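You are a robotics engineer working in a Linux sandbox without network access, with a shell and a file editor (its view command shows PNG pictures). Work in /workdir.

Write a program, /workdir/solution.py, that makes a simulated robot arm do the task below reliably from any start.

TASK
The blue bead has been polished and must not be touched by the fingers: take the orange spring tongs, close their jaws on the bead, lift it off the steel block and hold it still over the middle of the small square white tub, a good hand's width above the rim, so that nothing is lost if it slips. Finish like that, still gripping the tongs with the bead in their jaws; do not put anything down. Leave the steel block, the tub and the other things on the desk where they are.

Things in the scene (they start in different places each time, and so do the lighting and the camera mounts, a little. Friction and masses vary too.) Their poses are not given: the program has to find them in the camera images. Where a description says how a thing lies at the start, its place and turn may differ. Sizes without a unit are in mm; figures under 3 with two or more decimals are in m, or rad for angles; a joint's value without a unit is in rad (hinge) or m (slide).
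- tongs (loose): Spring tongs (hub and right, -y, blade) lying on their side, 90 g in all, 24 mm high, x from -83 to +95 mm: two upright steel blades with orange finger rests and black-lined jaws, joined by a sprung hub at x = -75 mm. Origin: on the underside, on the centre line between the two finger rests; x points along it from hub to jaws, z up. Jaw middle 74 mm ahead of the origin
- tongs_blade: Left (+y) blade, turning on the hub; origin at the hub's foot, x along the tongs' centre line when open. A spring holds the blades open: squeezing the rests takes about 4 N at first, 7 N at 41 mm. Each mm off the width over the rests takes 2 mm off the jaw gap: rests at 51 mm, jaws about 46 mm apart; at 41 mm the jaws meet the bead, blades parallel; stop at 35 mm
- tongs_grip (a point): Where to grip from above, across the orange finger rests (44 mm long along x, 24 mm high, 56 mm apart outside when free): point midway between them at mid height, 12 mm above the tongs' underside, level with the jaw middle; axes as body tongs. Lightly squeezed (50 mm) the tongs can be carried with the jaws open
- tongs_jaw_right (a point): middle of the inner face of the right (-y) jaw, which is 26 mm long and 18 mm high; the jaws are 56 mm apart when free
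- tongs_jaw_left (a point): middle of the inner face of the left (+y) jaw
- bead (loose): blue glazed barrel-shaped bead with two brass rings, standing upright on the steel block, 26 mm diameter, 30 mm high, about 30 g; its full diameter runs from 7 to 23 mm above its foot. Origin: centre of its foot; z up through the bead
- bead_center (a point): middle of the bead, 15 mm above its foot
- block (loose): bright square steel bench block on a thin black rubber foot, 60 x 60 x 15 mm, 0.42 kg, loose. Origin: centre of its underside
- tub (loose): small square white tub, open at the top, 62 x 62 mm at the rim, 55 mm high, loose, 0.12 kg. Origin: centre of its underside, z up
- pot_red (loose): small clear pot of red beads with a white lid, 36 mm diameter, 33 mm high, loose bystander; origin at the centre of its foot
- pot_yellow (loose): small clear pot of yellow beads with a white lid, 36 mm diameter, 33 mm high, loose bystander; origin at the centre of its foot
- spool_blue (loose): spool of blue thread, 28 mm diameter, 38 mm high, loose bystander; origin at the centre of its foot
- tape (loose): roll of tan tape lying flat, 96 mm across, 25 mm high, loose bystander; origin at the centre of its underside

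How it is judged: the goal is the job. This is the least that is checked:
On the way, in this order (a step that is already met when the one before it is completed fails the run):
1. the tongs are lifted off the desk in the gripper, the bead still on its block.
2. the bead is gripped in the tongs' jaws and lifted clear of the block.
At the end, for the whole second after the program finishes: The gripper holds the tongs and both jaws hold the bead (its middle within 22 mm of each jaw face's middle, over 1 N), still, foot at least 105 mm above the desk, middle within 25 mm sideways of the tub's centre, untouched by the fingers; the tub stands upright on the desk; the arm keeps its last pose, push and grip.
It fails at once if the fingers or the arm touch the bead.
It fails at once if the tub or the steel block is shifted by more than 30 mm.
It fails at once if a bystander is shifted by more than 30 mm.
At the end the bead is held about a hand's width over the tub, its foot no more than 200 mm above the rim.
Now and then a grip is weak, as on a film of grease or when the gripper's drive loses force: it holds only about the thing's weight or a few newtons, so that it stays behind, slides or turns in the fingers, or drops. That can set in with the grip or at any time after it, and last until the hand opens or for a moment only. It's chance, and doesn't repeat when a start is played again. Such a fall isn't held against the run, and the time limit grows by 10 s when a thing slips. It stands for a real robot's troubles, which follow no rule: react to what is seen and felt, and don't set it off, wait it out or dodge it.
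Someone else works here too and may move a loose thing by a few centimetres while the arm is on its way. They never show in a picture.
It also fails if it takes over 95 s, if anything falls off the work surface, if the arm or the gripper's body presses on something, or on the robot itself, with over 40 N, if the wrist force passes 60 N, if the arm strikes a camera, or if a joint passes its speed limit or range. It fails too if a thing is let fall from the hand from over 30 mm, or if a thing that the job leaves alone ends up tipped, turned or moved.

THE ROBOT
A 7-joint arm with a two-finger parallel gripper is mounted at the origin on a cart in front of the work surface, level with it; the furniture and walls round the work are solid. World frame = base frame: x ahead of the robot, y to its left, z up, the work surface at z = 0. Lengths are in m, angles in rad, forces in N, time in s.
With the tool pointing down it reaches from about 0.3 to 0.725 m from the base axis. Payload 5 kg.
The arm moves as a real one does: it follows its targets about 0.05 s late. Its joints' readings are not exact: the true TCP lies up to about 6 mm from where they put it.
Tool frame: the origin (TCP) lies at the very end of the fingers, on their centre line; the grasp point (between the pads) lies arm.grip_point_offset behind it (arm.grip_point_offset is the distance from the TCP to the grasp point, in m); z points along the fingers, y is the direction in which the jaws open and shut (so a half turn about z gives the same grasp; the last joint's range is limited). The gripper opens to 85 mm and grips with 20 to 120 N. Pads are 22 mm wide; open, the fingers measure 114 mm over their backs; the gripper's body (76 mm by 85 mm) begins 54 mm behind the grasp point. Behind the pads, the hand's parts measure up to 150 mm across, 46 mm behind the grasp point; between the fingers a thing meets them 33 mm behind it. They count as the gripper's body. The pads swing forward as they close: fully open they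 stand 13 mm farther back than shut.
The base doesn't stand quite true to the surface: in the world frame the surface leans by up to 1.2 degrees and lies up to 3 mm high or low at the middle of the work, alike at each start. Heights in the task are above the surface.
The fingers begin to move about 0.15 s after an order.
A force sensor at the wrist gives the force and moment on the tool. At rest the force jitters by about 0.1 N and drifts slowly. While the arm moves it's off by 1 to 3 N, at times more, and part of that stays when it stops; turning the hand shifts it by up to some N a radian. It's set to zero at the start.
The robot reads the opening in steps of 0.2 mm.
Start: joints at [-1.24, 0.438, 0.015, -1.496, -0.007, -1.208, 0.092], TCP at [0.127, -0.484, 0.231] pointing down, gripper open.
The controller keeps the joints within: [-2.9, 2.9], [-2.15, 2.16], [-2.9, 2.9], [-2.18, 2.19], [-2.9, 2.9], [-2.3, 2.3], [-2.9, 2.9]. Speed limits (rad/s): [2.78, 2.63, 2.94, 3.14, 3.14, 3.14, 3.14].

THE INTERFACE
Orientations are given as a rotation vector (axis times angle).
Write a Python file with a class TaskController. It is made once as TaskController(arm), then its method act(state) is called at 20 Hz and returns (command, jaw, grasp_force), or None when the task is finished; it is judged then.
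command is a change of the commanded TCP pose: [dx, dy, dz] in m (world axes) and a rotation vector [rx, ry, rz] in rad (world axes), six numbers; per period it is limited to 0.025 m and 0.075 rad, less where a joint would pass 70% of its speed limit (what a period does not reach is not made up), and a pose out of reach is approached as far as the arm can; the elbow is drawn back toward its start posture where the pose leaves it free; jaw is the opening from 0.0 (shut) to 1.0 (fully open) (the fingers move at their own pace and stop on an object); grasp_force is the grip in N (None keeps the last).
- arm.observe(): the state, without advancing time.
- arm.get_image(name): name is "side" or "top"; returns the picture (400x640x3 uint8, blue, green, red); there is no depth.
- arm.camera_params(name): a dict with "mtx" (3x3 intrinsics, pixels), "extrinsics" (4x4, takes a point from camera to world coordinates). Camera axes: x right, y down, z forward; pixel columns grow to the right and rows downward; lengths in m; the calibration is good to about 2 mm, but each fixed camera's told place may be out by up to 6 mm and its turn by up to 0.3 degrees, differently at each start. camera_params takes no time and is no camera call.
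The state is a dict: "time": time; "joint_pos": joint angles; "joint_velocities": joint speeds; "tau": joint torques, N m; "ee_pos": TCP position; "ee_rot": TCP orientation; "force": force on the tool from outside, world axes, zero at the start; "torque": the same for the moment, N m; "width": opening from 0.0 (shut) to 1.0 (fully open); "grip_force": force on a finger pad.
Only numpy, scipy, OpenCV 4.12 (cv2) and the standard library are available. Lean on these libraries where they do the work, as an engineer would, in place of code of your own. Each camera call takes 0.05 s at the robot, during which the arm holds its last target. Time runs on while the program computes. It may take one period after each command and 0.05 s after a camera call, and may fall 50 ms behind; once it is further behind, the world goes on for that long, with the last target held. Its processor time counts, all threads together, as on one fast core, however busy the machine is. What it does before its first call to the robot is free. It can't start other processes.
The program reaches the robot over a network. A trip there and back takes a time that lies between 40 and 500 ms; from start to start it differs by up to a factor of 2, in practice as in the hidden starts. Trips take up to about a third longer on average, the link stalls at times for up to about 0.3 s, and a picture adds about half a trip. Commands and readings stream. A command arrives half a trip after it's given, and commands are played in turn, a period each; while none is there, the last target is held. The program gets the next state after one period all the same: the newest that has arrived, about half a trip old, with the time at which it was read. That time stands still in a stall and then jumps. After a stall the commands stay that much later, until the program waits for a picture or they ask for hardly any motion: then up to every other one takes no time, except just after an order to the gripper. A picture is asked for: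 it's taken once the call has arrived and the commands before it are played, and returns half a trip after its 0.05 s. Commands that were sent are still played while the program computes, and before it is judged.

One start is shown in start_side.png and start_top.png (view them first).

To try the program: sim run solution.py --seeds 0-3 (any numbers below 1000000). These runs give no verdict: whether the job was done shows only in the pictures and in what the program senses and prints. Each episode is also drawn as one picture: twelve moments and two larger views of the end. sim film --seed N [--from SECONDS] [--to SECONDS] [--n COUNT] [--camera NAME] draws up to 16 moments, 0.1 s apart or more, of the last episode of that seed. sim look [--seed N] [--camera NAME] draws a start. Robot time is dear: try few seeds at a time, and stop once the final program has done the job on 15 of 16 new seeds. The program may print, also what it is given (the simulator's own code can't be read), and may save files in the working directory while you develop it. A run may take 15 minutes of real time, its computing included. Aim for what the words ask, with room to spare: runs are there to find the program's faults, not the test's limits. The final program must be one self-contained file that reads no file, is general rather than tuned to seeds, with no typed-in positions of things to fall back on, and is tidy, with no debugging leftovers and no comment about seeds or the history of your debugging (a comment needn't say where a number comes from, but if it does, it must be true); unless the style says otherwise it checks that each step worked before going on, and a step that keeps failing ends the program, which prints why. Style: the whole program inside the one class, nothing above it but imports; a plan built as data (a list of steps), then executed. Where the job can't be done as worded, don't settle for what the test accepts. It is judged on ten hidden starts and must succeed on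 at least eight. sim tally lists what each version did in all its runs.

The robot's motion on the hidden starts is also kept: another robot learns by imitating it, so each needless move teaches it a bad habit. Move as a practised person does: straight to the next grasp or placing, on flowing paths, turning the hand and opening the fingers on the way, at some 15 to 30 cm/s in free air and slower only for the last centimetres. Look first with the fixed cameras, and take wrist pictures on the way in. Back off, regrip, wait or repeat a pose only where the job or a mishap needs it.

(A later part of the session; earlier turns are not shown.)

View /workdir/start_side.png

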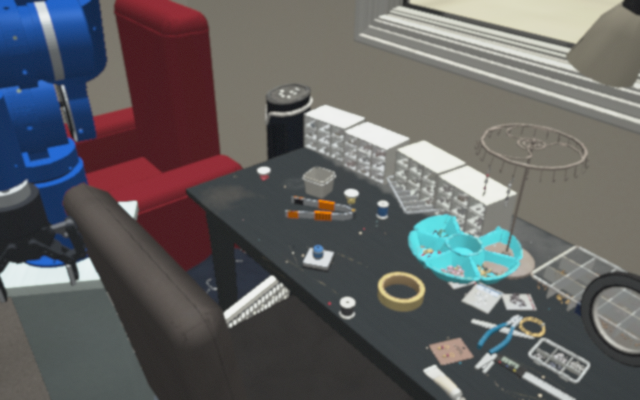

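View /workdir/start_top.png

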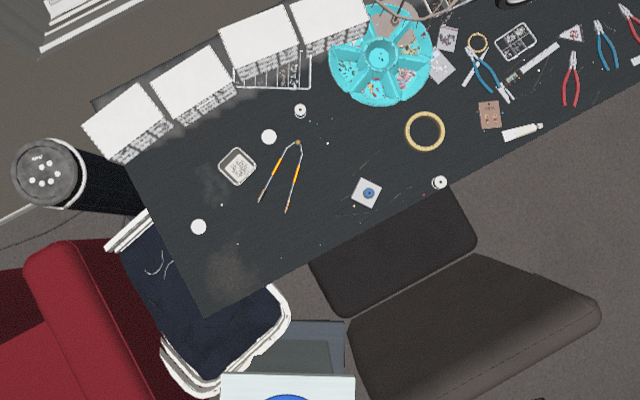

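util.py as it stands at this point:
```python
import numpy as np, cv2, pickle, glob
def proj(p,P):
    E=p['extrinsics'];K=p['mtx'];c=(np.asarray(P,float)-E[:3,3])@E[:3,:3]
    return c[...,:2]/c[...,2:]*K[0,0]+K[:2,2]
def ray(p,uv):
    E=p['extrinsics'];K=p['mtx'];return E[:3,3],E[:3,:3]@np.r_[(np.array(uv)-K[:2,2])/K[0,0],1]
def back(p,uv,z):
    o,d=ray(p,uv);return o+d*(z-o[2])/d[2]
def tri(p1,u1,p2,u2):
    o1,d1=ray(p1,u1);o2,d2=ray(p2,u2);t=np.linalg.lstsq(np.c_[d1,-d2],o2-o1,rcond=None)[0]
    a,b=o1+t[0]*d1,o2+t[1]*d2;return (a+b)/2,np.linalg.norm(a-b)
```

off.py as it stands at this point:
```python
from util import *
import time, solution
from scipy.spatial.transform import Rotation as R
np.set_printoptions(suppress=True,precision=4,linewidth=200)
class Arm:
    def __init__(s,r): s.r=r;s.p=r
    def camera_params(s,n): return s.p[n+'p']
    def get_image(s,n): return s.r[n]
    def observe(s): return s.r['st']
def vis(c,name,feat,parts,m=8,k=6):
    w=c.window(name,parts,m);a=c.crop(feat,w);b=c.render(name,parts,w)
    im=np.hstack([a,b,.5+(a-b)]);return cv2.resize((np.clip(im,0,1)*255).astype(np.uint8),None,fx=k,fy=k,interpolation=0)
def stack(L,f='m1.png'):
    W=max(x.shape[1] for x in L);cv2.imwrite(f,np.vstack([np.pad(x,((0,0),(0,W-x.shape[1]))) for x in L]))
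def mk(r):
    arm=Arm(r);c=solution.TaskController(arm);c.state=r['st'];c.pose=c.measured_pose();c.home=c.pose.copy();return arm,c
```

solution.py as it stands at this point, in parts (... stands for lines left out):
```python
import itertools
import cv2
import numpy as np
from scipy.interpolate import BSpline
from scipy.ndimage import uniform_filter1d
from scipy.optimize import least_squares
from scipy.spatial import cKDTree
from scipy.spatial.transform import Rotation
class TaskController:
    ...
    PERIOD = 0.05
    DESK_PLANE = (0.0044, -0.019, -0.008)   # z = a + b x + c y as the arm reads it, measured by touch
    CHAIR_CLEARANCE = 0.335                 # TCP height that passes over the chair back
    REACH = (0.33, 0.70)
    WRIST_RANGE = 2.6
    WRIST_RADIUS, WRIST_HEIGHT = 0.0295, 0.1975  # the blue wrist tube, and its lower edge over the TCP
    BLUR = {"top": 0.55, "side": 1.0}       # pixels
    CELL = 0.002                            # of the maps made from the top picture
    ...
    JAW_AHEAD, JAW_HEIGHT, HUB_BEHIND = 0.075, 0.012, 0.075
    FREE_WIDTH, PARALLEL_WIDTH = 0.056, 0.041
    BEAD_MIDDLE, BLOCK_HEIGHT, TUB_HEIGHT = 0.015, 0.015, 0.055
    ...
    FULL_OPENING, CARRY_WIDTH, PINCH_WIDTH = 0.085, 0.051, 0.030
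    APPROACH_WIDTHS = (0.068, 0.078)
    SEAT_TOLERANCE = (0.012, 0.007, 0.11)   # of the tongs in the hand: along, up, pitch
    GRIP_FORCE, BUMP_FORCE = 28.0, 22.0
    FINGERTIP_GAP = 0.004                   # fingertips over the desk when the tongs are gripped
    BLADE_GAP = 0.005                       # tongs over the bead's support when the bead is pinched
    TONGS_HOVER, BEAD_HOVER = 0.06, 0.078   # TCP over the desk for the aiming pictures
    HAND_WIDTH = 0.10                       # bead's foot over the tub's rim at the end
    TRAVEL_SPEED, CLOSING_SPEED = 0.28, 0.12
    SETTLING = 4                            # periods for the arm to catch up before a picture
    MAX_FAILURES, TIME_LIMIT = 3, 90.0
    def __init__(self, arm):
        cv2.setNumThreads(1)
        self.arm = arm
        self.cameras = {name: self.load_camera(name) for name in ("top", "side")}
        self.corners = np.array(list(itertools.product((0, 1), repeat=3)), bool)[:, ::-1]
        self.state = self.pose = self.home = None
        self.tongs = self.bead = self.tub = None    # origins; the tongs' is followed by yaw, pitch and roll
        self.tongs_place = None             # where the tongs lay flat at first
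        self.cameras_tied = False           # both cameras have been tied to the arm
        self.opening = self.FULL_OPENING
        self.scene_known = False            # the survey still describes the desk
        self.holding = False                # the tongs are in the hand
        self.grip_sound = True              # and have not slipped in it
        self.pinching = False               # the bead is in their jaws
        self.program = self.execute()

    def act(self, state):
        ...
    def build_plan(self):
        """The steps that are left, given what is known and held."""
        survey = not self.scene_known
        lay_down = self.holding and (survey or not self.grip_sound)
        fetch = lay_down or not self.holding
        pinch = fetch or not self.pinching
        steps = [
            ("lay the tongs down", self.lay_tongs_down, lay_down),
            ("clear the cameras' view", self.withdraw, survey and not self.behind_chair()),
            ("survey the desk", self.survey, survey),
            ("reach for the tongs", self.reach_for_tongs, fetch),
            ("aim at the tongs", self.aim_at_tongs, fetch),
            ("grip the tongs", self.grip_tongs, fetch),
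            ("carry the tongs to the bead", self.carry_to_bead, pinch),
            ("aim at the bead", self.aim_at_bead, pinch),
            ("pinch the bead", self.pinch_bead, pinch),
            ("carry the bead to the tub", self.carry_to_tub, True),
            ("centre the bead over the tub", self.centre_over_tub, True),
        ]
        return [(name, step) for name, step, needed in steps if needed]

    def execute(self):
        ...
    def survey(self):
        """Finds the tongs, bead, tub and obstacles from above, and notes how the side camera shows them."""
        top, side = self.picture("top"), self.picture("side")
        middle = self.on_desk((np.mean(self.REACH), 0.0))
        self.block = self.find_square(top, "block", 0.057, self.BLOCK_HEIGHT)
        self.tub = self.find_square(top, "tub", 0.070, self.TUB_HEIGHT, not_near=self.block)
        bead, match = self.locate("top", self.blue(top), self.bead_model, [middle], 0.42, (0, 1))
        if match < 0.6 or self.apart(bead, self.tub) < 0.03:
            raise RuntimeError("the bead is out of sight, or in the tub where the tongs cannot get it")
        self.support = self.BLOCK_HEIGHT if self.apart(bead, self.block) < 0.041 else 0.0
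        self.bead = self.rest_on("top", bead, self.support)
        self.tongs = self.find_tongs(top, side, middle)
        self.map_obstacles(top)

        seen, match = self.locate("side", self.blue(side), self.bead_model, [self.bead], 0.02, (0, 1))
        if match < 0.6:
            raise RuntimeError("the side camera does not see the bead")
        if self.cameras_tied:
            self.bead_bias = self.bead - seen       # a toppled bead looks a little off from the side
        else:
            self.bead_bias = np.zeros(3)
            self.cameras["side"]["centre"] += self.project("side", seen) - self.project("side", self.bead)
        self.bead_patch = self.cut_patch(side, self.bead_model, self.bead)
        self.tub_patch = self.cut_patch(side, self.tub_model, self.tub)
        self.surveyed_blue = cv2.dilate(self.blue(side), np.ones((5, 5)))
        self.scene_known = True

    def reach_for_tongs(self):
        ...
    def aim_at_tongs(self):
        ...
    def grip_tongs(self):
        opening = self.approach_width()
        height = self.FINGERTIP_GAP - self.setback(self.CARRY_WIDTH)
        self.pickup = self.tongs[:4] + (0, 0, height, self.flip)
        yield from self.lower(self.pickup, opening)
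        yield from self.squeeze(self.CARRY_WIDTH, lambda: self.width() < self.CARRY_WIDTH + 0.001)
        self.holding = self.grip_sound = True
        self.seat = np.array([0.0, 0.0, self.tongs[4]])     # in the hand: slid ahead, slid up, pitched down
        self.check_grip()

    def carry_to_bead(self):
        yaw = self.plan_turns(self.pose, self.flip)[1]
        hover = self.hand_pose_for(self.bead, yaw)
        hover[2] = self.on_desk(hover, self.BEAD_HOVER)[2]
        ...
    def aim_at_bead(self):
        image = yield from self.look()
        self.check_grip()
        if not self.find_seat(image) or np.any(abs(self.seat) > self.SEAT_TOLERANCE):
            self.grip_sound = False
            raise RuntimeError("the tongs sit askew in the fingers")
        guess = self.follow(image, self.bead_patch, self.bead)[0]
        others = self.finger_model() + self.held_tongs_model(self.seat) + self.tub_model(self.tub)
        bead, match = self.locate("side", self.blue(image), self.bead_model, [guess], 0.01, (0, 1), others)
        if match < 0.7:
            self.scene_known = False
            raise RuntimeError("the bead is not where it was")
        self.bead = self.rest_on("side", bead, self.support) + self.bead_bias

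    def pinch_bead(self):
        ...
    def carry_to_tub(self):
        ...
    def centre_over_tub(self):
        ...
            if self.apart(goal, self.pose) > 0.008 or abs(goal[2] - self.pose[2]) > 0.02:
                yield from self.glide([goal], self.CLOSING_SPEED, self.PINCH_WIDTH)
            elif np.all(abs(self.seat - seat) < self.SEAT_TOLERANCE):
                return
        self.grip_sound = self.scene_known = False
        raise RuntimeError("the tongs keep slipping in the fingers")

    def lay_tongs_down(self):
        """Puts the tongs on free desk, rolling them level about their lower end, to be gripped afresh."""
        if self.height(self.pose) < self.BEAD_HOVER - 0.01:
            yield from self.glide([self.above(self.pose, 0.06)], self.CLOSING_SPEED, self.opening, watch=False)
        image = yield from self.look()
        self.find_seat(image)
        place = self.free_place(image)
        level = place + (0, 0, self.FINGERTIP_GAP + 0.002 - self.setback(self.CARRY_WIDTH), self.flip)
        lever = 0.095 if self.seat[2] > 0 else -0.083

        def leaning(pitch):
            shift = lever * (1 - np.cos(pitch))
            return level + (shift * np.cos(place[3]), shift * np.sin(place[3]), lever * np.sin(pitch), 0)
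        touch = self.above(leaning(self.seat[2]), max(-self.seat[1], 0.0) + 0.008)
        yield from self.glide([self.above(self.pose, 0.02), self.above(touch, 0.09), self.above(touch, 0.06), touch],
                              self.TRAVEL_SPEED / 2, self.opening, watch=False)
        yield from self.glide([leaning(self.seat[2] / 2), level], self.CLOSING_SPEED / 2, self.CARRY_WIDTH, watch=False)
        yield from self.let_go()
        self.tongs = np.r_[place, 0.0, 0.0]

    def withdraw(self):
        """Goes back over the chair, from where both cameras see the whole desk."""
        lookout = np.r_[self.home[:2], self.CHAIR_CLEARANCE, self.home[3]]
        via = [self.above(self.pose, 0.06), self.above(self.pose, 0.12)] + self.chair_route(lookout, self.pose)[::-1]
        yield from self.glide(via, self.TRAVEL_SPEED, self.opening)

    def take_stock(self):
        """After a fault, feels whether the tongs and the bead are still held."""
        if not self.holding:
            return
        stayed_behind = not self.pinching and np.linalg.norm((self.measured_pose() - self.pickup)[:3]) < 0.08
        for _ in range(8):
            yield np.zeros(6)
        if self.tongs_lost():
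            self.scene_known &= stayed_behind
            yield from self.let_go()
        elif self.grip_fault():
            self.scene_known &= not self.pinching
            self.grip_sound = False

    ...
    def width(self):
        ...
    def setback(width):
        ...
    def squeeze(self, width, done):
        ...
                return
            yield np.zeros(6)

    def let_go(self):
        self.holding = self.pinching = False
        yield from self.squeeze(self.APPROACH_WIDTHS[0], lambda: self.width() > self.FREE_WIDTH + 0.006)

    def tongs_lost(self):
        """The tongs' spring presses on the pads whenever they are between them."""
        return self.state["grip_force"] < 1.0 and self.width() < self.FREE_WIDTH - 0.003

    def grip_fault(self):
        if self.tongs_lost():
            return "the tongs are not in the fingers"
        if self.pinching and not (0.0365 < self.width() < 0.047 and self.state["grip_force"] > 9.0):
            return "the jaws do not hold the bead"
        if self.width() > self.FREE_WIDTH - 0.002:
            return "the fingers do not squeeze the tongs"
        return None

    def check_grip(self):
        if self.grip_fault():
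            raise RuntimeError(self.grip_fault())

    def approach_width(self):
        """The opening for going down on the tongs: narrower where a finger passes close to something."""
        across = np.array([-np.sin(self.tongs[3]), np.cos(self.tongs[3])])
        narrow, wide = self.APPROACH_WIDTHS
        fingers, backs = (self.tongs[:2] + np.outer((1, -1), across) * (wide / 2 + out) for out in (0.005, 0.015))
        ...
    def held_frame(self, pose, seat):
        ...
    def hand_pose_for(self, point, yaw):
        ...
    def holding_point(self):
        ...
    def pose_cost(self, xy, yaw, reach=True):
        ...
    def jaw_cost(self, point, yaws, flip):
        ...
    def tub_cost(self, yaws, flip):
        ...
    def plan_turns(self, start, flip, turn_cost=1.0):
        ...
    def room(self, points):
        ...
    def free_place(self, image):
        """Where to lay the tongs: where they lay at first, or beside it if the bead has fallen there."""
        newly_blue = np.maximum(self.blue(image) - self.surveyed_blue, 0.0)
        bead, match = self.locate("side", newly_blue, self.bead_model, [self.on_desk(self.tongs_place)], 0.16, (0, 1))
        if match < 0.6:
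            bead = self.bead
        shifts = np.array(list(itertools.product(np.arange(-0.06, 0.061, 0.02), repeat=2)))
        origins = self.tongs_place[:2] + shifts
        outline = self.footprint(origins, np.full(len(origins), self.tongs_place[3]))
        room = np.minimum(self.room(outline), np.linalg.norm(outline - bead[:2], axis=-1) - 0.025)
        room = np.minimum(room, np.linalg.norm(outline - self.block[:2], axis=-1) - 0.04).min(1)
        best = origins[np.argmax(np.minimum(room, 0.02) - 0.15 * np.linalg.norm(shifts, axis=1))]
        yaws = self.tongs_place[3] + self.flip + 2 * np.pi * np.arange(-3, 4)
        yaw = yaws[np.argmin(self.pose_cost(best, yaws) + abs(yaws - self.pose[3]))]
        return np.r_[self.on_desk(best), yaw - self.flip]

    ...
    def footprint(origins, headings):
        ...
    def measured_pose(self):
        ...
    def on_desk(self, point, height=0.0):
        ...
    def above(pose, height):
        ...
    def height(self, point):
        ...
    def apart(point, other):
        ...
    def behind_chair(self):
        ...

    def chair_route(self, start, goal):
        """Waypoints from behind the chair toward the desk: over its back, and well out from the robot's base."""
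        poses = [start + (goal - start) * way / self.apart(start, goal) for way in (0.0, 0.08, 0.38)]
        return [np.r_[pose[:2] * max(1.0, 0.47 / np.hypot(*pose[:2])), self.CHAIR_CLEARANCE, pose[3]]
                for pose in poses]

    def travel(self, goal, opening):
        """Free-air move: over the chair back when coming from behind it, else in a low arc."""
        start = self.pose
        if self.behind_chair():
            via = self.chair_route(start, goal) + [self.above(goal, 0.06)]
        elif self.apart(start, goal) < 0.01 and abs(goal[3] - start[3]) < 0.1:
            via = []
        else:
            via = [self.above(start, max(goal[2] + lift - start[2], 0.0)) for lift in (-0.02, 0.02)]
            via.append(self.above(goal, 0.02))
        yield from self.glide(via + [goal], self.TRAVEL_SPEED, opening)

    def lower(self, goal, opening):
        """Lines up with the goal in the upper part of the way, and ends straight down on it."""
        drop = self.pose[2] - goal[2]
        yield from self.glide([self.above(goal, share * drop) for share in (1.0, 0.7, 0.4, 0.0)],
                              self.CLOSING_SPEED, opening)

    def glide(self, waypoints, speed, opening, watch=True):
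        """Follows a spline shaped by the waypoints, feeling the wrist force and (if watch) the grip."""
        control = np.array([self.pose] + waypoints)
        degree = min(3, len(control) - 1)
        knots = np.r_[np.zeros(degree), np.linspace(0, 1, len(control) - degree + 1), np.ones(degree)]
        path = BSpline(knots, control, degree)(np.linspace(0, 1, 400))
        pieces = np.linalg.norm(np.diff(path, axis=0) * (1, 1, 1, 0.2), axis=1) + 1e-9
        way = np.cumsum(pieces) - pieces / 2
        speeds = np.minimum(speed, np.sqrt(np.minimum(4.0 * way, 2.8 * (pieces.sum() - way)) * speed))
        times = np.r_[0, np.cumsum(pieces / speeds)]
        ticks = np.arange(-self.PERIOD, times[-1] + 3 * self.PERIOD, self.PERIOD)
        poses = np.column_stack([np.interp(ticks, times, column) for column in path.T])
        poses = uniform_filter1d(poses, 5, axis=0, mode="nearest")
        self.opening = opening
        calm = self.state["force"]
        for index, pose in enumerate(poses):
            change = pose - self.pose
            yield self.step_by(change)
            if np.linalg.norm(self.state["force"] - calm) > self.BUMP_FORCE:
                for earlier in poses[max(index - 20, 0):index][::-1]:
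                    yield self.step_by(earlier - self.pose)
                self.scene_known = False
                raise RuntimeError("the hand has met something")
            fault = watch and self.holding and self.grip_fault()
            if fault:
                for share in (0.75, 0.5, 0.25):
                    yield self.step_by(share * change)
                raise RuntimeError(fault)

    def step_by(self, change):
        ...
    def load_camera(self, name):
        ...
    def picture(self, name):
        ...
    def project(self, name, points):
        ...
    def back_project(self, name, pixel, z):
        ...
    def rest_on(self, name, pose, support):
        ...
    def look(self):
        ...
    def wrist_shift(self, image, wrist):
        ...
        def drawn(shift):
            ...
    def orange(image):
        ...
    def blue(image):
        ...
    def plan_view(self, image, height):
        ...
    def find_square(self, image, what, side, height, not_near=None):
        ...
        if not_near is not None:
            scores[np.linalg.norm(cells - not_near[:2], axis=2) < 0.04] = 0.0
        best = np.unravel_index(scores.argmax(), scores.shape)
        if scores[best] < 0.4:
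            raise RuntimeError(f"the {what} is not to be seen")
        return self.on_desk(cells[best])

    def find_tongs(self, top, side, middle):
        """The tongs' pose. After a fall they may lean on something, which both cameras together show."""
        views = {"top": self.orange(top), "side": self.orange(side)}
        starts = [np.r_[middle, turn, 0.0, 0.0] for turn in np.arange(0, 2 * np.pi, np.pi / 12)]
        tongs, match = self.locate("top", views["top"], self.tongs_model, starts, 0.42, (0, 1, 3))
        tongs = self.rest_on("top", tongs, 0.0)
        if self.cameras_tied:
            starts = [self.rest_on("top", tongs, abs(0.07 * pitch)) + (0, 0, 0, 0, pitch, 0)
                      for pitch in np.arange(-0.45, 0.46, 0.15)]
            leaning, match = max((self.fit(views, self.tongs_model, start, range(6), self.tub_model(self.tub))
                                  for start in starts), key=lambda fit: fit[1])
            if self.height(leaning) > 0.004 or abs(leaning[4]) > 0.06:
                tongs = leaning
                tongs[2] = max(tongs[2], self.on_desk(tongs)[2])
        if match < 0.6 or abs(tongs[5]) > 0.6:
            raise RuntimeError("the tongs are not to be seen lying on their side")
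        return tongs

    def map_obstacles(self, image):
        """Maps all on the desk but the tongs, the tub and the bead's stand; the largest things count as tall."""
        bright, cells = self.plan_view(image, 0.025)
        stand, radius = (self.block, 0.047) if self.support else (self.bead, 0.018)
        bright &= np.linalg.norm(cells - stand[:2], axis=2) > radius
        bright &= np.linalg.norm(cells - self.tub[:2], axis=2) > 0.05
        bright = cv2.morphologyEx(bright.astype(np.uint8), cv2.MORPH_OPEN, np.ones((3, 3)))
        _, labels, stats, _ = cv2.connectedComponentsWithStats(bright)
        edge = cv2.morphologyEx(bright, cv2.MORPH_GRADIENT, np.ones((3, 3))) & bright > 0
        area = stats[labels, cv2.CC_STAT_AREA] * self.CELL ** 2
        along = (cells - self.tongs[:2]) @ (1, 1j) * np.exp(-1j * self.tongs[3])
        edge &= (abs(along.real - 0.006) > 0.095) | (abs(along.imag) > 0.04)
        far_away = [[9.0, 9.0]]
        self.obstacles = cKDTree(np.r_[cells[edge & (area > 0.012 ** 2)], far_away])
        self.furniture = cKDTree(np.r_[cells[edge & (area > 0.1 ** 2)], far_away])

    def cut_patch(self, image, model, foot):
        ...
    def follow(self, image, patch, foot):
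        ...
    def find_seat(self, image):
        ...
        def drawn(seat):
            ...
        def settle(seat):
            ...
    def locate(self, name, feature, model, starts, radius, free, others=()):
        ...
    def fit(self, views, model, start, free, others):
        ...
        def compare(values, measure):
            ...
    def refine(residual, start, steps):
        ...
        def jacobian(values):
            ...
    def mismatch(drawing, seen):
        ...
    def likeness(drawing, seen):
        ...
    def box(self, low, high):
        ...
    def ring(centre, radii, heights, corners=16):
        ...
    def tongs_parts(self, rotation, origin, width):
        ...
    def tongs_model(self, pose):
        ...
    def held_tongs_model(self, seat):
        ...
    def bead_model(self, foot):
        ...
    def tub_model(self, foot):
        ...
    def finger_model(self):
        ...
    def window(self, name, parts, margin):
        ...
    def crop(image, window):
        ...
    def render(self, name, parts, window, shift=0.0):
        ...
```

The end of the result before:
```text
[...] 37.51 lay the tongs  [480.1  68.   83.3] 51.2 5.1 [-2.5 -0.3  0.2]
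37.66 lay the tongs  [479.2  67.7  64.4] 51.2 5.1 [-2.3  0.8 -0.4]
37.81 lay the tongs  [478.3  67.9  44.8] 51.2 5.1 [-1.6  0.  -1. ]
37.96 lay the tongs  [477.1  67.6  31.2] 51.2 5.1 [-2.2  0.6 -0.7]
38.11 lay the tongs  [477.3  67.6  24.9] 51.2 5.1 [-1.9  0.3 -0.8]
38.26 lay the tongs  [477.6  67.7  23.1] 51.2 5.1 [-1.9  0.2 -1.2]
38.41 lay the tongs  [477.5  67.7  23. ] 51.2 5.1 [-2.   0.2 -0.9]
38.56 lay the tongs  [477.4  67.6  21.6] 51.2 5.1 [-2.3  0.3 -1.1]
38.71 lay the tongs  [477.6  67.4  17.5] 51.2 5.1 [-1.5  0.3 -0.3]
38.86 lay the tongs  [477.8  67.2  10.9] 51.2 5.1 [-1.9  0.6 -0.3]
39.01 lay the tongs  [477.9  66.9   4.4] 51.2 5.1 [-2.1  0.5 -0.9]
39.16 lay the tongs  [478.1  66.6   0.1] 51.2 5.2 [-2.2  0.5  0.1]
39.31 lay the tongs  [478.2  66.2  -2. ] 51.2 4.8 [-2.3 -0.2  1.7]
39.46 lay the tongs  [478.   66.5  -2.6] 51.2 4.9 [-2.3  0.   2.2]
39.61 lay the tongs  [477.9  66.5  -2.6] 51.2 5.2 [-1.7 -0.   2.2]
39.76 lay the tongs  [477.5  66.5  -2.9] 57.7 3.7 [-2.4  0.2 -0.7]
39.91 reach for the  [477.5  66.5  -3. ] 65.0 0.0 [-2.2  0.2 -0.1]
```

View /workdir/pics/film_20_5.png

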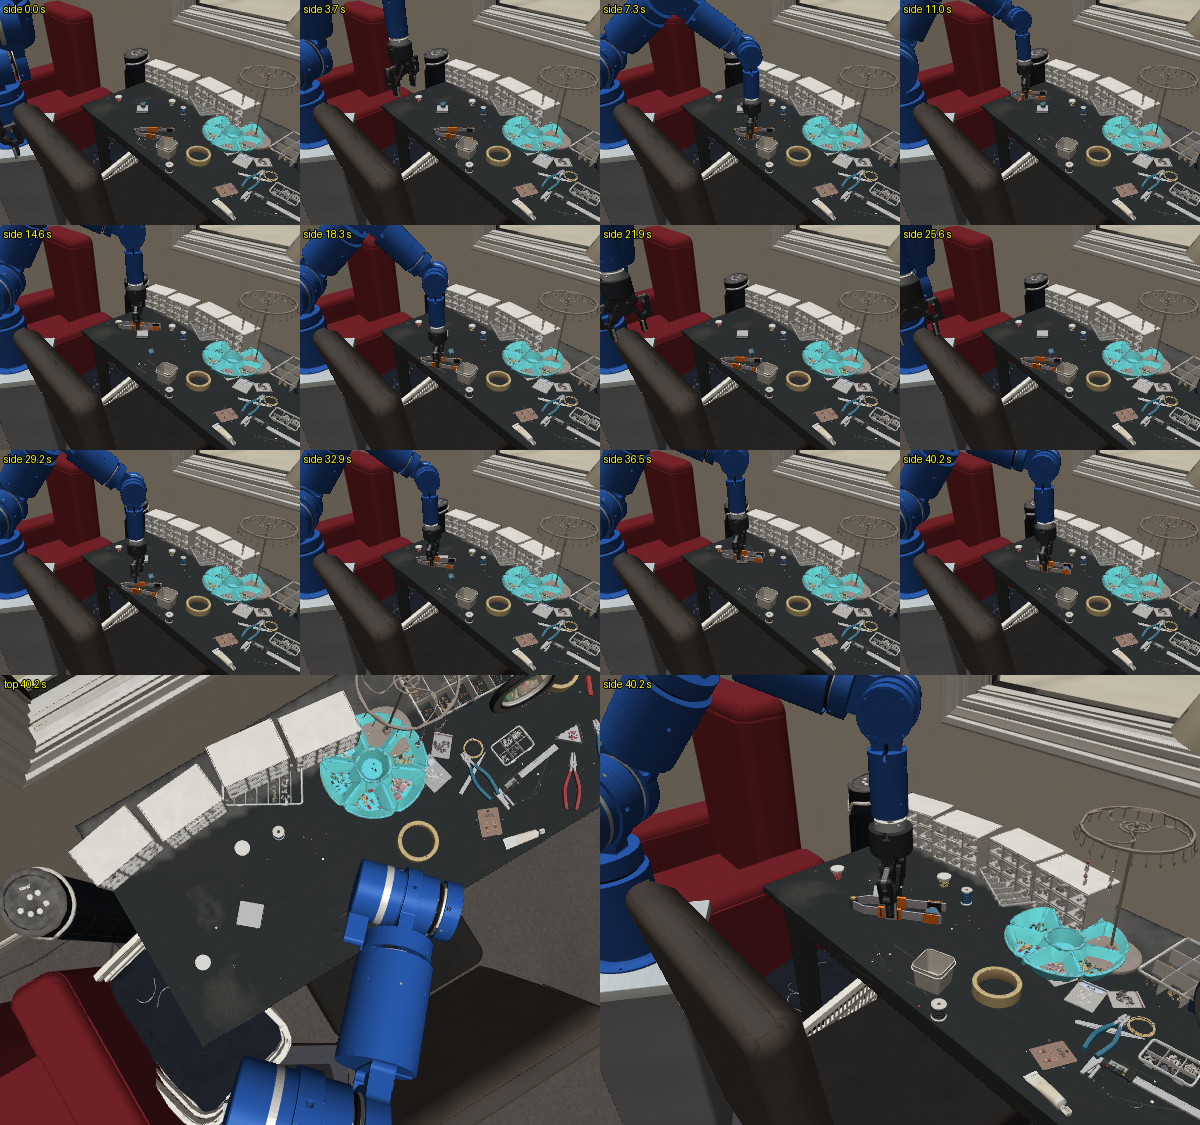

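```bash
cd /workdir; python3 - <<'E'
s=open('/workdir/solution.py').read()
def between(a,b,new):
    global s
    i=s.index(a);j=s.index(b,i);s=s[:i]+new+s[j:]
def rep(a,b):
    global s
    assert a in s,a
    s=s.replace(a,b)
between("    def lay_tongs_down(","    def withdraw(",'''    def lay_tongs_down(self):
        """Puts the tongs on free desk, rolling them level about their lower end, to be gripped afresh."""
        if self.height(self.pose) < self.BEAD_HOVER - 0.01:
            yield from self.glide([self.above(self.pose, 0.06)], self.CLOSING_SPEED, self.opening)
        image = yield from self.look()
        self.check_grip()
        if not self.find_seat(image):
            raise RuntimeError("the tongs are not to be seen in the fingers")
        place = self.free_place(image)
        level = place + (0, 0, self.FINGERTIP_GAP + 0.002 - self.setback(self.CARRY_WIDTH), self.flip)
        lever = 0.095 if self.seat[2] > 0 else -0.083

        def leaning(pitch):
            shift = lever * (1 - np.cos(pitch))
            return level + (shift * np.cos(place[3]), shift * np.sin(place[3]), lever * np.sin(pitch), 0)
        touch = self.above(leaning(self.seat[2]), max(-self.seat[1], 0.0) + 0.008)
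        yield from self.glide([self.above(self.pose, 0.02), self.above(touch, 0.09), self.above(touch, 0.06), touch],
                              self.TRAVEL_SPEED / 2, self.opening)
        self.holding = False
        yield from self.glide([leaning(self.seat[2] / 2), level], self.CLOSING_SPEED / 2, self.CARRY_WIDTH)
        yield from self.let_go()
        self.tongs = np.r_[place, 0.0, 0.0]

''')
between("    def tongs_lost(","    def check_grip(",'''    def tongs_lost(self):
        """The tongs' spring presses on the pads whenever they are between them."""
        return self.state["grip_force"] < 0.4

    def grip_fault(self):
        """What the fingers feel to be wrong. Of a grip known to be unsound, only its loss is news."""
        if self.tongs_lost():
            return "the tongs are not in the fingers"
        if not self.grip_sound:
            return None
        if self.pinching and not (0.0365 < self.width() < 0.047 and self.state["grip_force"] > 9.0):
            return "the jaws do not hold the bead"
        if self.width() > self.FREE_WIDTH - 0.002 or self.state["grip_force"] < 2.0:
            return "the fingers do not squeeze the tongs"
        return None

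''')
rep("fault = watch and self.holding and","fault = self.holding and")
rep(", opening, watch=True):",", opening):");rep("the wrist force and (if watch) the grip","the wrist force and the grip on the way")
rep('''        self.check_grip()

    def carry_to_bead''','''        self.check_grip()
        if abs(self.seat[2]) > 0.06:
            self.grip_sound = False
            raise RuntimeError("the tongs lean on something, and must be laid flat first")

    def carry_to_bead''')
rep("shifts = np.array(list(itertools.product(np.arange(-0.06, 0.061, 0.02), repeat=2)))","shifts = np.array(list(itertools.product(np.arange(0.0, 0.101, 0.02), repeat=2)))    # off the front edge")
rep("# off the front edge","# away from the edge")
rep("""        best = origins[np.argmax(np.minimum(room, 0.02) - 0.15 * np.linalg.norm(shifts, axis=1))]
""","""        room[np.linalg.norm(origins, axis=1) > self.REACH[1]] = -1.0
        best = origins[np.argmax(np.minimum(room, 0.02) - 0.1 * np.linalg.norm(shifts, axis=1))]
""")
rep('''            self.scene_known &= not self.pinching
            self.grip_sound = False
''','''            self.scene_known &= not self.pinching
            self.grip_sound = False
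''')
rep("stayed_behind = not self.pinching and np.linalg.norm((self.measured_pose() - self.pickup)[:3]) < 0.08","stayed_behind = not self.pinching and self.apart(self.measured_pose(), self.pickup) < 0.015")
open('/workdir/solution.py','w').write(s)
E
mk(){ (cat solution.py devtail.py inj.py; echo "MODE=$2") > $1; }
mv data/r_* old
mk iA.py "('carry the tongs to the bead',-1,60,14)"; mk iB.py "('carry the bead to the tub',14,57,2)"; mk iC.py "('carry the bead to the tub',22,64,8)"; mk iD.py "('carry the tongs to the bead',18,58,2)"
for p in A:4 B:12 C:13 D:14; do echo == $p; sim run i${p%:*}.py --seeds ${p#*:} | sed 's/array//g' | grep -v -e printed: ; done
```

```text
== A:4
seed 4: ran (24.27 s, 0.56 s of it while the program computed)
  peaks (forces smoothed over 0.04 s; joint_speed as a share of its limit): {'wrist_N': 10.52, 'joint_speed': 0.18}
      0.0-0.8 survey the desk w85.1 f0.0 (([ 0.5714,  0.0823, -0.0071,  0.4003,  0.    ,  0.    ]), ([ 0.685 , -0.1944,  0.0079]), ([ 0.568 ,  0.268 , -0.0085])) lag [-0.   0.  -0.  -0.1] [0.96, 0.94, 0.98]
      5.4-6.1 aim at the tongs w78.0 f0.0 [ 0.5735  0.0746 -0.0071  0.4031  0.      0.    ] lag [ 0.4 -1.3  0.9 -0.5] [[-2.6, -1.9], ('f', 0.39), 0.96]
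    INJECT 8.3083 [ 0.5735  0.0746 -0.0066  0.4031]
    9.0 s: could not carry the tongs to the bead: the fingers do not squeeze the tongs
      10.8-11.5 aim at the tongs w78.0 f0.0 [ 0.5773  0.0735 -0.0071  0.3814  0.      0.    ] lag [ 0.6 -1.1  1.3 -3.4] [[-0.3, 0.5], ('f', 0.38), 0.96]
      15.8-16.5 aim at the bead w51.0 f4.4 (([ 0.6878, -0.1998,  0.0079]), ([-0.0013, -0.0019,  0.0343])) lag [-0.8  0.2  0.   1.5] [[0.9, 0.2], ('f', 1.0), ('f', 0.96), 0.97]
      21.2-21.9 centre the bead over the tub w40.2 f28.1 (([ 0.5744,  0.2579, -0.0085]), ([-0.0021, -0.0022,  0.0666]), ([0.5018, 0.2393, 0.1558, 0.2814])) lag [-0.   0.9  0.7  2.1] [[-0.7, -0.3], ('f', 1.0), ('f', 1.0)]
    21.9 s: the bead is held over the tub.
    /workdir/data/r_1799219390_3384.pkl
seed 4 drawn, picture: /workdir/pics/film_23_4.png
1 run
== B:12
seed 12: ran (41.89 s, 1.65 s of it while the program computed)
  peaks (forces smoothed over 0.04 s; joint_speed as a share of its limit): {'wrist_N': 10.14, 'joint_speed': 0.39}
      0.0-0.7 survey the desk w85.1 f0.0 (([ 0.5726,  0.0778, -0.0071,  4.297 ,  0.    ,  0.    ]), ([ 0.6259, -0.2021,  0.0091]), ([ 0.524 ,  0.222 , -0.0073])) lag [ 0.  -0.   0.   0.1] [0.95, 0.95, 0.98]
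      5.1-5.8 aim at the tongs w78.0 f0.0 [ 0.5711  0.0719 -0.0071  4.3151  0.      0.    ] lag [ 0.4 -0.9  1.  -0.2] [[-0.4, -1.1], ('f', 0.68), 0.96]
      10.2-10.8 aim at the bead w51.0 f4.3 (([ 0.6274, -0.2052,  0.0091]), ([-0.0007, -0.0008, -0.0313])) lag [-0.1 -1.4  1.2 -0.3] [[-0.6, 0.3], ('f', 1.0), ('f', 1.0), 0.98]
    INJECT 13.4583 [ 0.5638 -0.1138  0.1124 -0.7585]
    14.1 s: could not carry the bead to the tub: the jaws do not hold the bead
      23.6-24.5 survey the desk w68.0 f0.0 (([ 0.5741,  0.0736, -0.0071,  4.3005,  0.    ,  0.    ]), ([ 0.5304, -0.072 , -0.0051]), ([ 0.524 ,  0.218 , -0.0073])) lag [ 0.9 -0.4  0.3  1.5] [[0.5, -0.3], ('f', 0.51), 0.9, 0.82, 0.94, 0.9]
      29.7-30.4 aim at the tongs w78.0 f0.0 [ 0.5727  0.0703 -0.0071  4.3202  0.      0.    ] lag [ 0.4 -1.2  1.  -0. ] [[-0.0, -0.2], ('f', 0.68), 0.96]
      34.2-34.8 aim at the bead w51.0 f4.3 (([ 0.5302, -0.0735, -0.005 ]), ([-0.0062, -0.003 ,  0.0031])) lag [-0.1 -0.1 -0.2 -0.9] [[0.0, 0.0], ('f', 1.0), ('f', 1.0), 0.9]
      39.0-39.6 centre the bead over the tub w43.0 f28.6 (([ 0.5248,  0.219 , -0.0073]), ([-0.0069, -0.0007,  0.0622]), ([0.585 , 0.2484, 0.1554, 0.4786])) lag [-0.1 -0.5  0.5 -0. ] [[-0.2, 0.4], ('f', 1.0), ('f', 1.0)]
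    39.6 s: the bead is held over the tub.
    /workdir/data/r_1799219425_3405.pkl
seed 12 drawn, picture: /workdir/pics/film_24_12.png
1 run
== C:13
seed 13: ran (43.68 s, 1.77 s of it while the program computed)
  peaks (forces smoothed over 0.04 s; joint_speed as a share of its limit): {'wrist_N': 8.51, 'joint_speed': 0.22}; upsets: ['tongs was moved 32 mm at 4.8 s']
      0.0-1.1 survey the desk w85.1 f0.0 (([ 0.5601,  0.0583, -0.0067,  0.2558,  0.    ,  0.    ]), ([ 0.6603, -0.262 ,  0.009 ]), ([ 0.642 ,  0.19  , -0.0093])) lag [-0.  0. -0. -0.] [0.95, 0.96, 0.98]
      5.6-6.5 aim at the tongs w78.0 f0.0 [ 0.5321  0.0243 -0.0061  0.2526  0.      0.    ] lag [ 0.4 -1.2  0.9 -0.4] [[4.4, -2.1], ('f', 0.65), 0.99]
      11.1-12.0 aim at the bead w51.0 f4.4 (([ 0.6485, -0.2689,  0.0092]), ([-0.0011, -0.0023,  0.0415])) lag [-0.5 -0.1  0.3  1. ] [[0.4, -0.0], ('f', 0.61), ('f', 0.93), 0.96]
    INJECT 15.1667 [ 0.5687 -0.1143  0.1442 -0.0474]
    15.9 s: could not carry the bead to the tub: the jaws do not hold the bead
      21.0-22.3 survey the desk w68.0 f0.0 (([ 0.5763, -0.0414,  0.0191,  2.9628,  0.1411, -0.4711]), ([ 0.6622, -0.0174, -0.008 ]), ([ 0.63  ,  0.186 , -0.0091])) lag [ 0.6 -0.2  0.2  0.9] [0.84, 0.47, 0.95]
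      26.9-27.8 aim at the tongs w78.0 f0.0 [ 0.5781 -0.0416  0.0191  3.0079  0.1411 -0.4711] lag [ 0.1 -0.7  0.6 -0. ] [[-0.7, -0.2], ('f', 0.64), 0.83]
    30.1 s: could not grip the tongs: the tongs are not in the fingers
      32.3-33.1 aim at the tongs w78.0 f0.0 [ 0.5787 -0.0441  0.0192  3.0043  0.1411 -0.4711] lag [ 0.4 -0.3  1.3 -0.3] [[-0.2, 0.7], ('f', 0.64), 0.86]
    35.4 s: could not grip the tongs: the tongs are not in the fingers
      37.6-38.4 aim at the tongs w78.0 f0.0 [ 0.5778 -0.0473  0.0192  3.0296  0.1411 -0.4711] lag [ 0.1 -0.6  0.9 -0.4] [[0.0, -0.2], ('f', 0.63), 0.87]
    40.8 s: could not grip the tongs: the tongs are not in the fingers
    Giving up: failed to grip the tongs 3 times.
    /workdir/data/r_1799219461_3426.pkl
seed 13 drawn, picture: /workdir/pics/film_25_13.png
1 run
== D:14
seed 14: ran (19.59 s, 0.5 s of it while the program computed)
  peaks (forces smoothed over 0.04 s; joint_speed as a share of its limit): {'wrist_N': 8.49, 'joint_speed': 0.28}
      0.0-1.0 survey the desk w85.1 f0.0 (([ 0.5958,  0.0882, -0.0076,  5.7267,  0.    ,  0.    ]), ([0.5759, 0.2215, 0.0067]), ([ 0.538, -0.098, -0.005])) lag [ 0.  -0.   0.   0.2] [0.95, 0.96, 0.97]
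      5.4-6.2 aim at the tongs w78.0 f0.0 [ 0.5982  0.078  -0.0076  5.7234  0.      0.    ] lag [ 0.4 -1.2  1.  -0.2] [[-1.6, -2.0], ('f', 1.0), 0.99]
    INJECT 9.3167 [ 0.5623  0.118   0.0858 -0.0871]
    10.0 s: could not carry the tongs to the bead: the fingers do not squeeze the tongs
      11.2-11.9 aim at the bead w51.0 f4.2 (([0.5792, 0.2168, 0.0067]), ([-0.0042, -0.0016,  0.0226])) lag [-0.8 -1.2  0.5 -0.5] [[0.2, 1.2], ('f', 1.0), ('f', 0.99), 0.97]
      16.2-17.0 centre the bead over the tub w40.2 f28.4 (([ 0.5406, -0.1023, -0.005 ]), ([-0.0053, -0.0022,  0.0432]), ([ 0.478 , -0.1339,  0.1581,  0.478 ])) lag [0.3 0.2 0.6 1.2] [[0.1, -0.3], ('f', 1.0), ('f', 1.0)]
    17.0 s: the bead is held over the tub.
    /workdir/data/r_1799219481_3448.pkl
seed 14 drawn, picture: /workdir/pics/film_26_14.png
1 run
```

```bash
cd /workdir; python3 - <<'E'
from util import *
d=pickle.load(open('data/r_1799219461_3426.pkl','rb'));P=[p for p in d['pics'] if 'survey' in p['tag']][2:]
o=[]
for r,n in zip(P,('top','side')):
    u=proj(r[n+'p'],[.6,-.04,0]);o.append(cv2.resize(cv2.getRectSubPix(r[n],(140,140),(float(u[0]),float(u[1]))),None,fx=6,fy=6,interpolation=cv2.INTER_CUBIC))
cv2.imwrite('m1.png',np.hstack(o))
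E
```

View /workdir/m1.png

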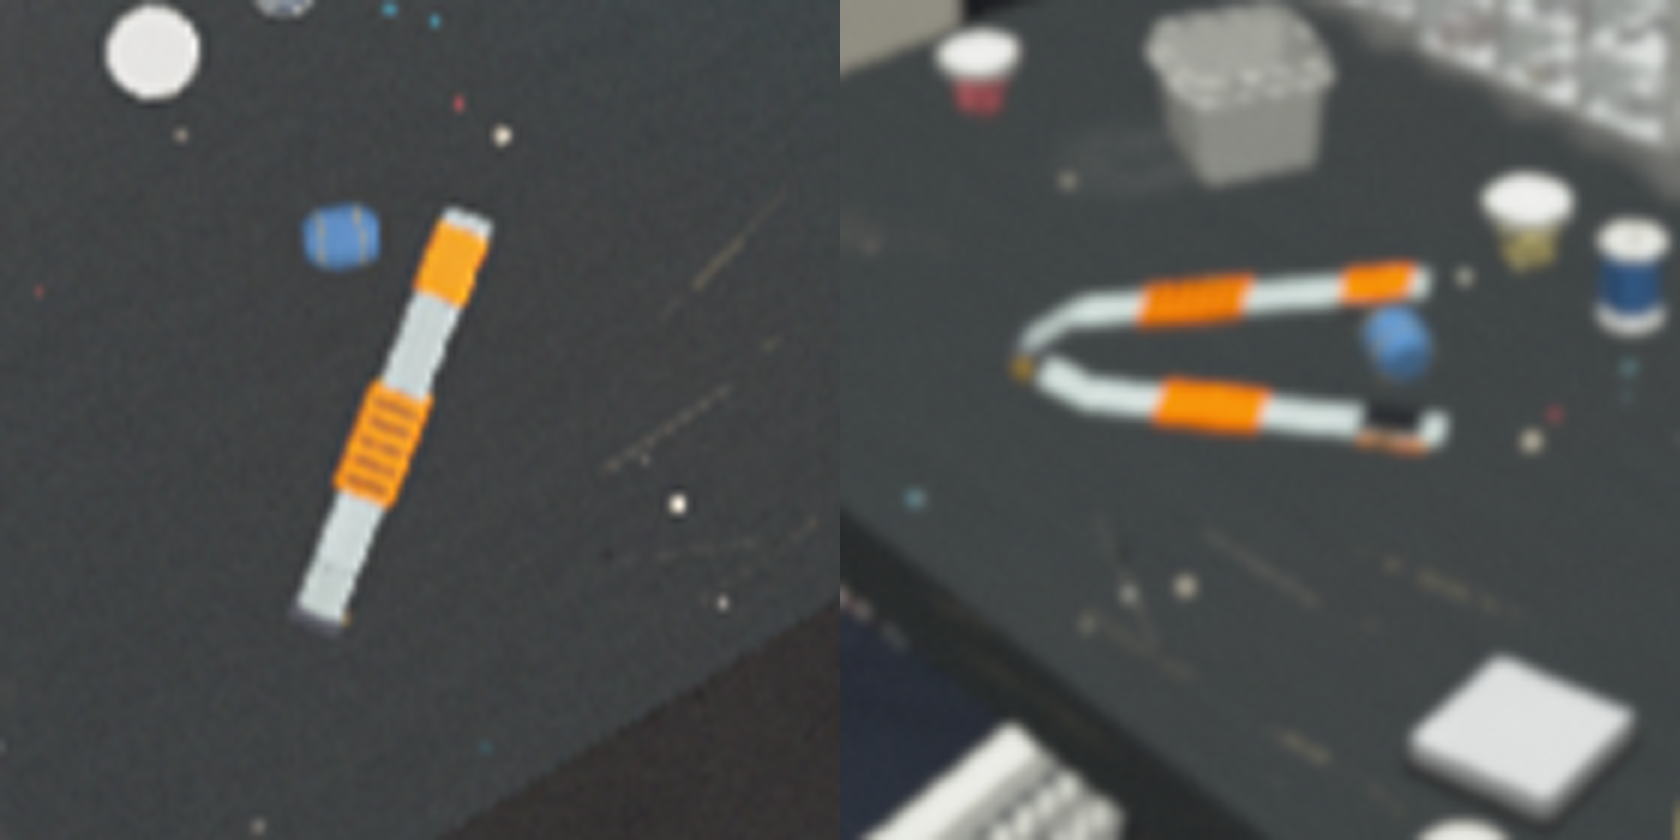

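```bash
cd /workdir; python3 - <<'E'
s=open('/workdir/solution.py').read()
def between(a,b,new):
    global s
    i=s.index(a);j=s.index(b,i);s=s[:i]+new+s[j:]
def rep(a,b):
    global s
    assert a in s,a
    s=s.replace(a,b)
between("    def find_tongs(","    def map_obstacles(",'''    def find_tongs(self, top, side, middle):
        """The tongs' pose. After a fall they may stand on one blade, or lean on something."""
        views = {"top": self.orange(top), "side": self.orange(side)}

        def from_above(height, pitch, roll):
            starts = [np.r_[middle + (0, 0, height), turn, pitch, roll] for turn in np.arange(24) * np.pi / 12]
            pose, match = self.locate("top", views["top"], self.tongs_model, starts, 0.42, (0, 1, 3))
            return self.rest_on("top", pose, height), match
        tongs, match = from_above(0.0, 0.0, 0.0)
        if self.cameras_tied:
            starts = [self.rest_on("top", tongs, abs(0.07 * pitch)) + (0, 0, 0, 0, pitch, 0)
                      for pitch in np.arange(-0.45, 0.46, 0.15)]
            if match < 0.85:
                starts.append(from_above(self.FREE_WIDTH / 2, -0.1, np.pi / 2)[0])
            fallen, match = max((self.fit(views, self.tongs_model, start, range(6), self.tub_model(self.tub))
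                                 for start in starts), key=lambda fit: fit[1])
            if self.height(fallen) > 0.004 or abs(fallen[4]) > 0.06:
                tongs = fallen
                tongs[2] = max(tongs[2], self.on_desk(tongs)[2])
        if match < 0.7:
            raise RuntimeError("the tongs cannot be made out")
        return tongs

''')
rep('''        self.scene_known = True

''','''        if abs(self.tongs[5]) > 0.8:
            self.on_edge = True
            raise RuntimeError("the tongs stand on one blade")
        self.scene_known = True

''')
rep('''        self.holding = False                # the''','''        self.on_edge = False                # the tongs have fallen and stand on one blade
        self.holding = False                # the''')
rep('''            ("clear the cameras' view", self.withdraw, survey and not self.behind_chair()),''','''            ("tip the tongs over", self.tip_tongs_over, self.on_edge),
            ("clear the cameras' view", self.withdraw, self.on_edge or survey and not self.behind_chair()),''')
rep('''    def withdraw(''','''    def tip_tongs_over(self):
        """Pushes the upper finger rest sideways with shut fingers, toward the side with more room."""
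        self.on_edge = False
        across = np.array([-np.sin(self.tongs[3]), np.cos(self.tongs[3]), 0.0])
        middle = self.on_desk(self.tongs[:3] - np.sin(self.tongs[5]) * self.JAW_HEIGHT * across)

        def room_on(side):
            landing = self.footprint((middle + 0.04 * side * across)[None, :2], self.tongs[3:4])[0]
            return min(self.room(landing).min(), np.linalg.norm(landing - self.bead[:2], axis=1).min() - 0.013, 0.03)
        push = across * max((1, -1), key=lambda side: room_on(side) + 0.005 * side * across[0])
        yaws = self.tongs[3] + np.pi * np.arange(-4, 4)
        yaw = yaws[np.argmin(self.pose_cost(middle, yaws, reach=False) + abs(yaws - self.pose[3]))]
        start, end = (np.r_[middle + way * push + (0, 0, 0.046), yaw] for way in (-0.04, 0.012))
        yield from self.travel(self.above(start, 0.04), 0.0)
        yield from self.glide([start, start, end], self.CLOSING_SPEED / 2, 0.0)

    def withdraw(''')
rep('''        self.holding = self.grip_sound = True
''','''        self.holding = self.grip_sound = True
        self.scene_known = not self.tongs_lost()
''')
rep('''"the tongs sit askew in the fingers")''','''"the tongs sit askew in the fingers")''')
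open('/workdir/solution.py','w').write(s)
E
python3 - <<'E'
from off import *
d=pickle.load(open('data/r_1799219461_3426.pkl','rb'));P=d['pics']
arm,c=mk({**P[0],**P[1]});c.survey();arm.r=P[2];list(c.look())
S=[p for p in P if 'survey' in p['tag']][2:];arm.r={**S[0],**S[1]}
try:c.survey()
except RuntimeError as e:print(e,c.tongs)
E
mk(){ (cat solution.py devtail.py inj.py; echo "MODE=$2") > $1; }
mv data/r_* old
mk iC.py "('carry the bead to the tub',22,64,8)"
sim run iC.py --seeds 13-16 | sed 's/array//g' | grep -v -e printed: | cut -c1-230
```

```text
the tongs stand on one blade [ 0.5859 -0.0192  0.0202  5.9075 -0.0814  1.5531]
seed 13: ran (40.23 s, 1.6 s of it while the program computed)
  peaks (forces smoothed over 0.04 s; joint_speed as a share of its limit): {'wrist_N': 8.65, 'joint_speed': 0.22}; upsets: ['tongs was moved 32 mm at 4.8 s']
      0.0-1.1 survey the desk w85.1 f0.0 (([ 0.5601,  0.0583, -0.0067,  0.2558,  0.    ,  0.    ]), ([ 0.6603, -0.262 ,  0.009 ]), ([ 0.642 ,  0.19  , -0.0093])) lag [-0.  0. -0. -0.] [0.95, 0.96, 0.98]
      5.6-6.5 aim at the tongs w78.0 f0.0 [ 0.5321  0.0242 -0.0061  0.253   0.      0.    ] lag [ 0.3 -1.2  0.9 -0.4] [[4.5, -2.1], ('f', 0.65), 0.99]
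      11.2-12.0 aim at the bead w51.0 f4.4 (([ 0.6485, -0.2689,  0.0092]), ([-0.001 , -0.0024,  0.0413])) lag [-0.5 -0.1  0.3  1. ] [[0.4, -0.0], ('f', 0.61), ('f', 0.93), 0.96]
    INJECT 15.1917 [ 0.5687 -0.1143  0.1442 -0.047 ]
    15.9 s: could not carry the bead to the tub: the jaws do not hold the bead
      21.0-22.3 survey the desk w68.0 f0.0 (([ 0.5879, -0.027 , -0.0066,  0.5544,  0.    ,  0.    ]), ([ 0.6351, -0.0116, -0.0076]), ([ 0.63  ,  0.186 , -0.0091])) lag [ 0.6 -0.2  0.2  1. ] [0.98, 0.96, 0.96]
      27.1-28.0 aim at the tongs w78.0 f0.0 [ 0.589  -0.029  -0.0065  0.548   0.      0.    ] lag [ 0.2 -1.   0.9  0.3] [[-0.6, 0.0], ('f', 0.36), 0.98]
      31.6-32.4 aim at the bead w51.0 f4.5 (([ 0.6366, -0.0123, -0.0076]), ([ 0.003 , -0.0021,  0.0403])) lag [-0.5 -1.   0.2 -2.4] [[0.1, 0.3], ('f', 0.43), ('f', 0.67), 0.99]
      36.5-37.4 centre the bead over the tub w40.2 f28.1 (([ 0.6309,  0.1863, -0.0091]), ([ 0.0014, -0.0024,  0.0537]), ([0.5614, 0.1533, 0.156 , 0.448 ])) lag [-0.  -1.   0.4 -1.2] [[0.3, -0.2], ('f', 1.0), ('f', 1.0)]
    37.4 s: the bead is held over the tub.
    /workdir/data/r_1799219568_3523.pkl
seed 14: ran (37.98 s, 1.61 s of it while the program computed)
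  peaks (forces smoothed over 0.04 s; joint_speed as a share of its limit): {'wrist_N': 10.9, 'joint_speed': 0.29}
      0.0-1.0 survey the desk w85.1 f0.0 (([ 0.5958,  0.0882, -0.0076,  5.7267,  0.    ,  0.    ]), ([0.5759, 0.2215, 0.0067]), ([ 0.538, -0.098, -0.005])) lag [ 0.  -0.   0.   0.2] [0.95, 0.96, 0.97]
      5.4-6.1 aim at the tongs w78.0 f0.0 [ 0.5983  0.0781 -0.0076  5.7243  0.      0.    ] lag [ 0.5 -1.2  1.  -0.1] [[-1.6, -2.0], ('f', 1.0), 0.99]
      10.4-11.1 aim at the bead w51.0 f4.2 (([0.5794, 0.2159, 0.0067]), ([-0.0037, -0.0022,  0.0247])) lag [-0.6 -1.3  0.3  0.5] [[0.1, 1.1], ('f', 1.0), ('f', 0.99), 0.97]
    INJECT 14.2833 [0.5017 0.0406 0.151  0.5412]
    15.0 s: could not carry the bead to the tub: the jaws do not hold the bead
      19.6-20.8 survey the desk w68.0 f0.0 (([ 0.4413, -0.0221, -0.0038,  1.2552,  0.    ,  0.    ]), ([ 0.6256, -0.188 , -0.006 ]), ([ 0.542 , -0.104 , -0.0051])) lag [ 1.  -0.3  0.4  1.8] [0.83, 0.94, 0.89]
      25.1-25.8 aim at the tongs w78.0 f0.0 [ 0.4398 -0.0214 -0.0038  1.2416  0.      0.    ] lag [0.1 1.1 0.9 2. ] [[0.3, 0.1], ('f', 1.0), 0.95]
      30.1-30.9 aim at the bead w51.0 f4.4 (([ 0.6233, -0.1892, -0.0058]), ([ 0.0003, -0.0007,  0.013 ])) lag [-0.5  0.6 -1.2  0.8] [[0.7, -0.3], ('f', 0.4), ('f', 1.0), 0.89]
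      34.6-35.4 centre the bead over the tub w42.1 f30.7 (([ 0.5404, -0.1053, -0.0051]), ([-0.0006, -0.0009,  0.0349]), ([ 0.4716, -0.1365,  0.1562, -2.7   ])) lag [-0.1 -0.7  0.7  0. ] [[-0.3, -0.2], ('f', 1.0), ('f', 1.0)]
    35.4 s: the bead is held over the tub.
    /workdir/data/r_1799219567_3526.pkl
seed 15: ran (36.33 s, 1.53 s of it while the program computed)
  peaks (forces smoothed over 0.04 s; joint_speed as a share of its limit): {'wrist_N': 10.04, 'joint_speed': 0.4}
      0.0-0.8 survey the desk w85.1 f0.0 (([ 0.5053,  0.0005, -0.0052,  5.4294,  0.    ,  0.    ]), ([0.6153, 0.2775, 0.0055]), ([ 0.694 , -0.038 , -0.0085])) lag [0.  0.  0.  0.1] [0.94, 0.92, 0.99]
      4.8-5.5 aim at the tongs w78.0 f0.0 [ 0.503  -0.0014 -0.0052  5.4204  0.      0.    ] lag [-0.8 -1.   0.4  0. ] [[0.8, -0.8], ('f', 1.0), 0.98]
      9.8-10.5 aim at the bead w51.0 f4.4 (([0.6126, 0.2707, 0.0056]), ([-0.0008, -0.0014,  0.005 ])) lag [ 0.1 -1.3  0.9  0.2] [[-0.2, -0.3], ('f', 1.0), ('f', 1.0), 0.99]
    INJECT 13.475 [0.5736 0.1234 0.1456 0.1372]
    14.1 s: could not carry the bead to the tub: the jaws do not hold the bead
      19.0-19.9 survey the desk w68.0 f0.0 (([ 0.6082,  0.008 , -0.0072,  0.1248,  0.    ,  0.    ]), ([ 0.6454, -0.0015, -0.0079]), ([ 0.692 , -0.05  , -0.0083])) lag [ 0.8 -0.3 -0.   1.4] [0.83, 0.91, 0.91]
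      24.7-25.3 aim at the tongs w78.0 f0.0 [ 0.6086  0.0092 -0.0072  0.1395  0.      0.    ] lag [ 0.2 -0.8  0.8  0.4] [[-0.4, -0.3], ('f', 1.0), 0.99]
      29.2-29.8 aim at the bead w51.0 f4.4 (([ 0.6449, -0.002 , -0.0078]), ([ 0.0012, -0.0017, -0.011 ])) lag [-0.1  0.4  0.2  0.4] [[0.3, -0.1], ('f', 0.96), ('f', 0.56), 0.94]
      33.4-34.0 centre the bead over the tub w41.7 f28.3 (([ 0.6933, -0.0513, -0.0084]), ([-0.001 , -0.0012,  0.0267]), ([ 0.6376, -0.0002,  0.1522, -0.7605])) lag [-0.1  0.1  0.8  1.3] [[-0.1, 0.3], ('f', 0.96), ('f', 0.96)]
    34.0 s: the bead is held over the tub.
    /workdir/data/r_1799219571_3524.pkl
seed 16: ran (40.37 s, 1.65 s of it while the program computed)
  peaks (forces smoothed over 0.04 s; joint_speed as a share of its limit): {'wrist_N': 12.23, 'joint_speed': 0.35}; upsets: ['tongs was moved 20 mm at 5.1 s']
      0.0-1.0 survey the desk w85.1 f0.0 (([ 0.58  , -0.0065, -0.0066,  1.8685,  0.    ,  0.    ]), ([ 0.6773, -0.0586,  0.007 ]), ([ 0.538 ,  0.25  , -0.0078])) lag [-0. -0.  0.  0.] [0.95, 0.95, 0.98]
      6.0-6.8 aim at the tongs w78.0 f0.0 [ 0.604  -0.0074 -0.0069  1.8635  0.      0.    ] lag [ 0.2 -1.4  0.9 -0.7] [[-1.6, 0.9], ('f', 0.75), 0.94]
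      11.4-12.2 aim at the bead w51.0 f4.6 (([ 0.6806, -0.056 ,  0.0069]), ([ 0.0053, -0.0029,  0.    ])) lag [-0.4  0.2 -1.  -0.2] [[0.5, -0.2], ('f', 1.0), ('f', 0.98), 0.98]
    INJECT 15.35 [0.5469 0.0458 0.1468 0.3635]
    16.1 s: could not carry the bead to the tub: the jaws do not hold the bead
      21.4-22.6 survey the desk w68.0 f0.0 (([ 0.5383,  0.1652, -0.0071,  0.569 ,  0.    ,  0.    ]), ([ 0.5421,  0.157 , -0.0072]), ([ 0.542 ,  0.252 , -0.0079])) lag [ 1.  -0.8  0.1  1.8] [0.83, 0.95, 0.75]
      27.9-28.7 aim at the tongs w68.0 f0.0 [ 0.538   0.1608 -0.0071  0.596   0.      0.    ] lag [ 0.3 -1.   0.7 -0. ] [[-0.5, 0.2], ('f', 0.57), 0.92]
      32.3-33.1 aim at the bead w51.2 f5.1 (([ 0.5442,  0.1575, -0.007 ]), ([ 0.0036, -0.002 ,  0.0677])) lag [ 0.  -0.5  0.8 -1.1] [[0.2, 0.6], ('f', 0.44), ('f', 0.58), 0.92]
      36.9-37.7 centre the bead over the tub w42.3 f27.6 (([ 0.5452,  0.2586, -0.0079]), ([ 0.0029, -0.0022,  0.0804]), ([0.4742, 0.2191, 0.1587, 0.496 ])) lag [-0.1 -0.8  0.1 -0.6] [[-0.6, 0.1], ('f', 0.89), ('f', 0.89)]
    37.7 s: the bead is held over the tub.
    /workdir/data/r_1799219572_3525.pkl
seed 13 drawn, picture: /workdir/pics/film_30_13.png
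seed 14 drawn, picture: /workdir/pics/film_30_14.png
seed 15 drawn, picture: /workdir/pics/film_30_15.png
seed 16 drawn, picture: /workdir/pics/film_30_16.png
4 run
```

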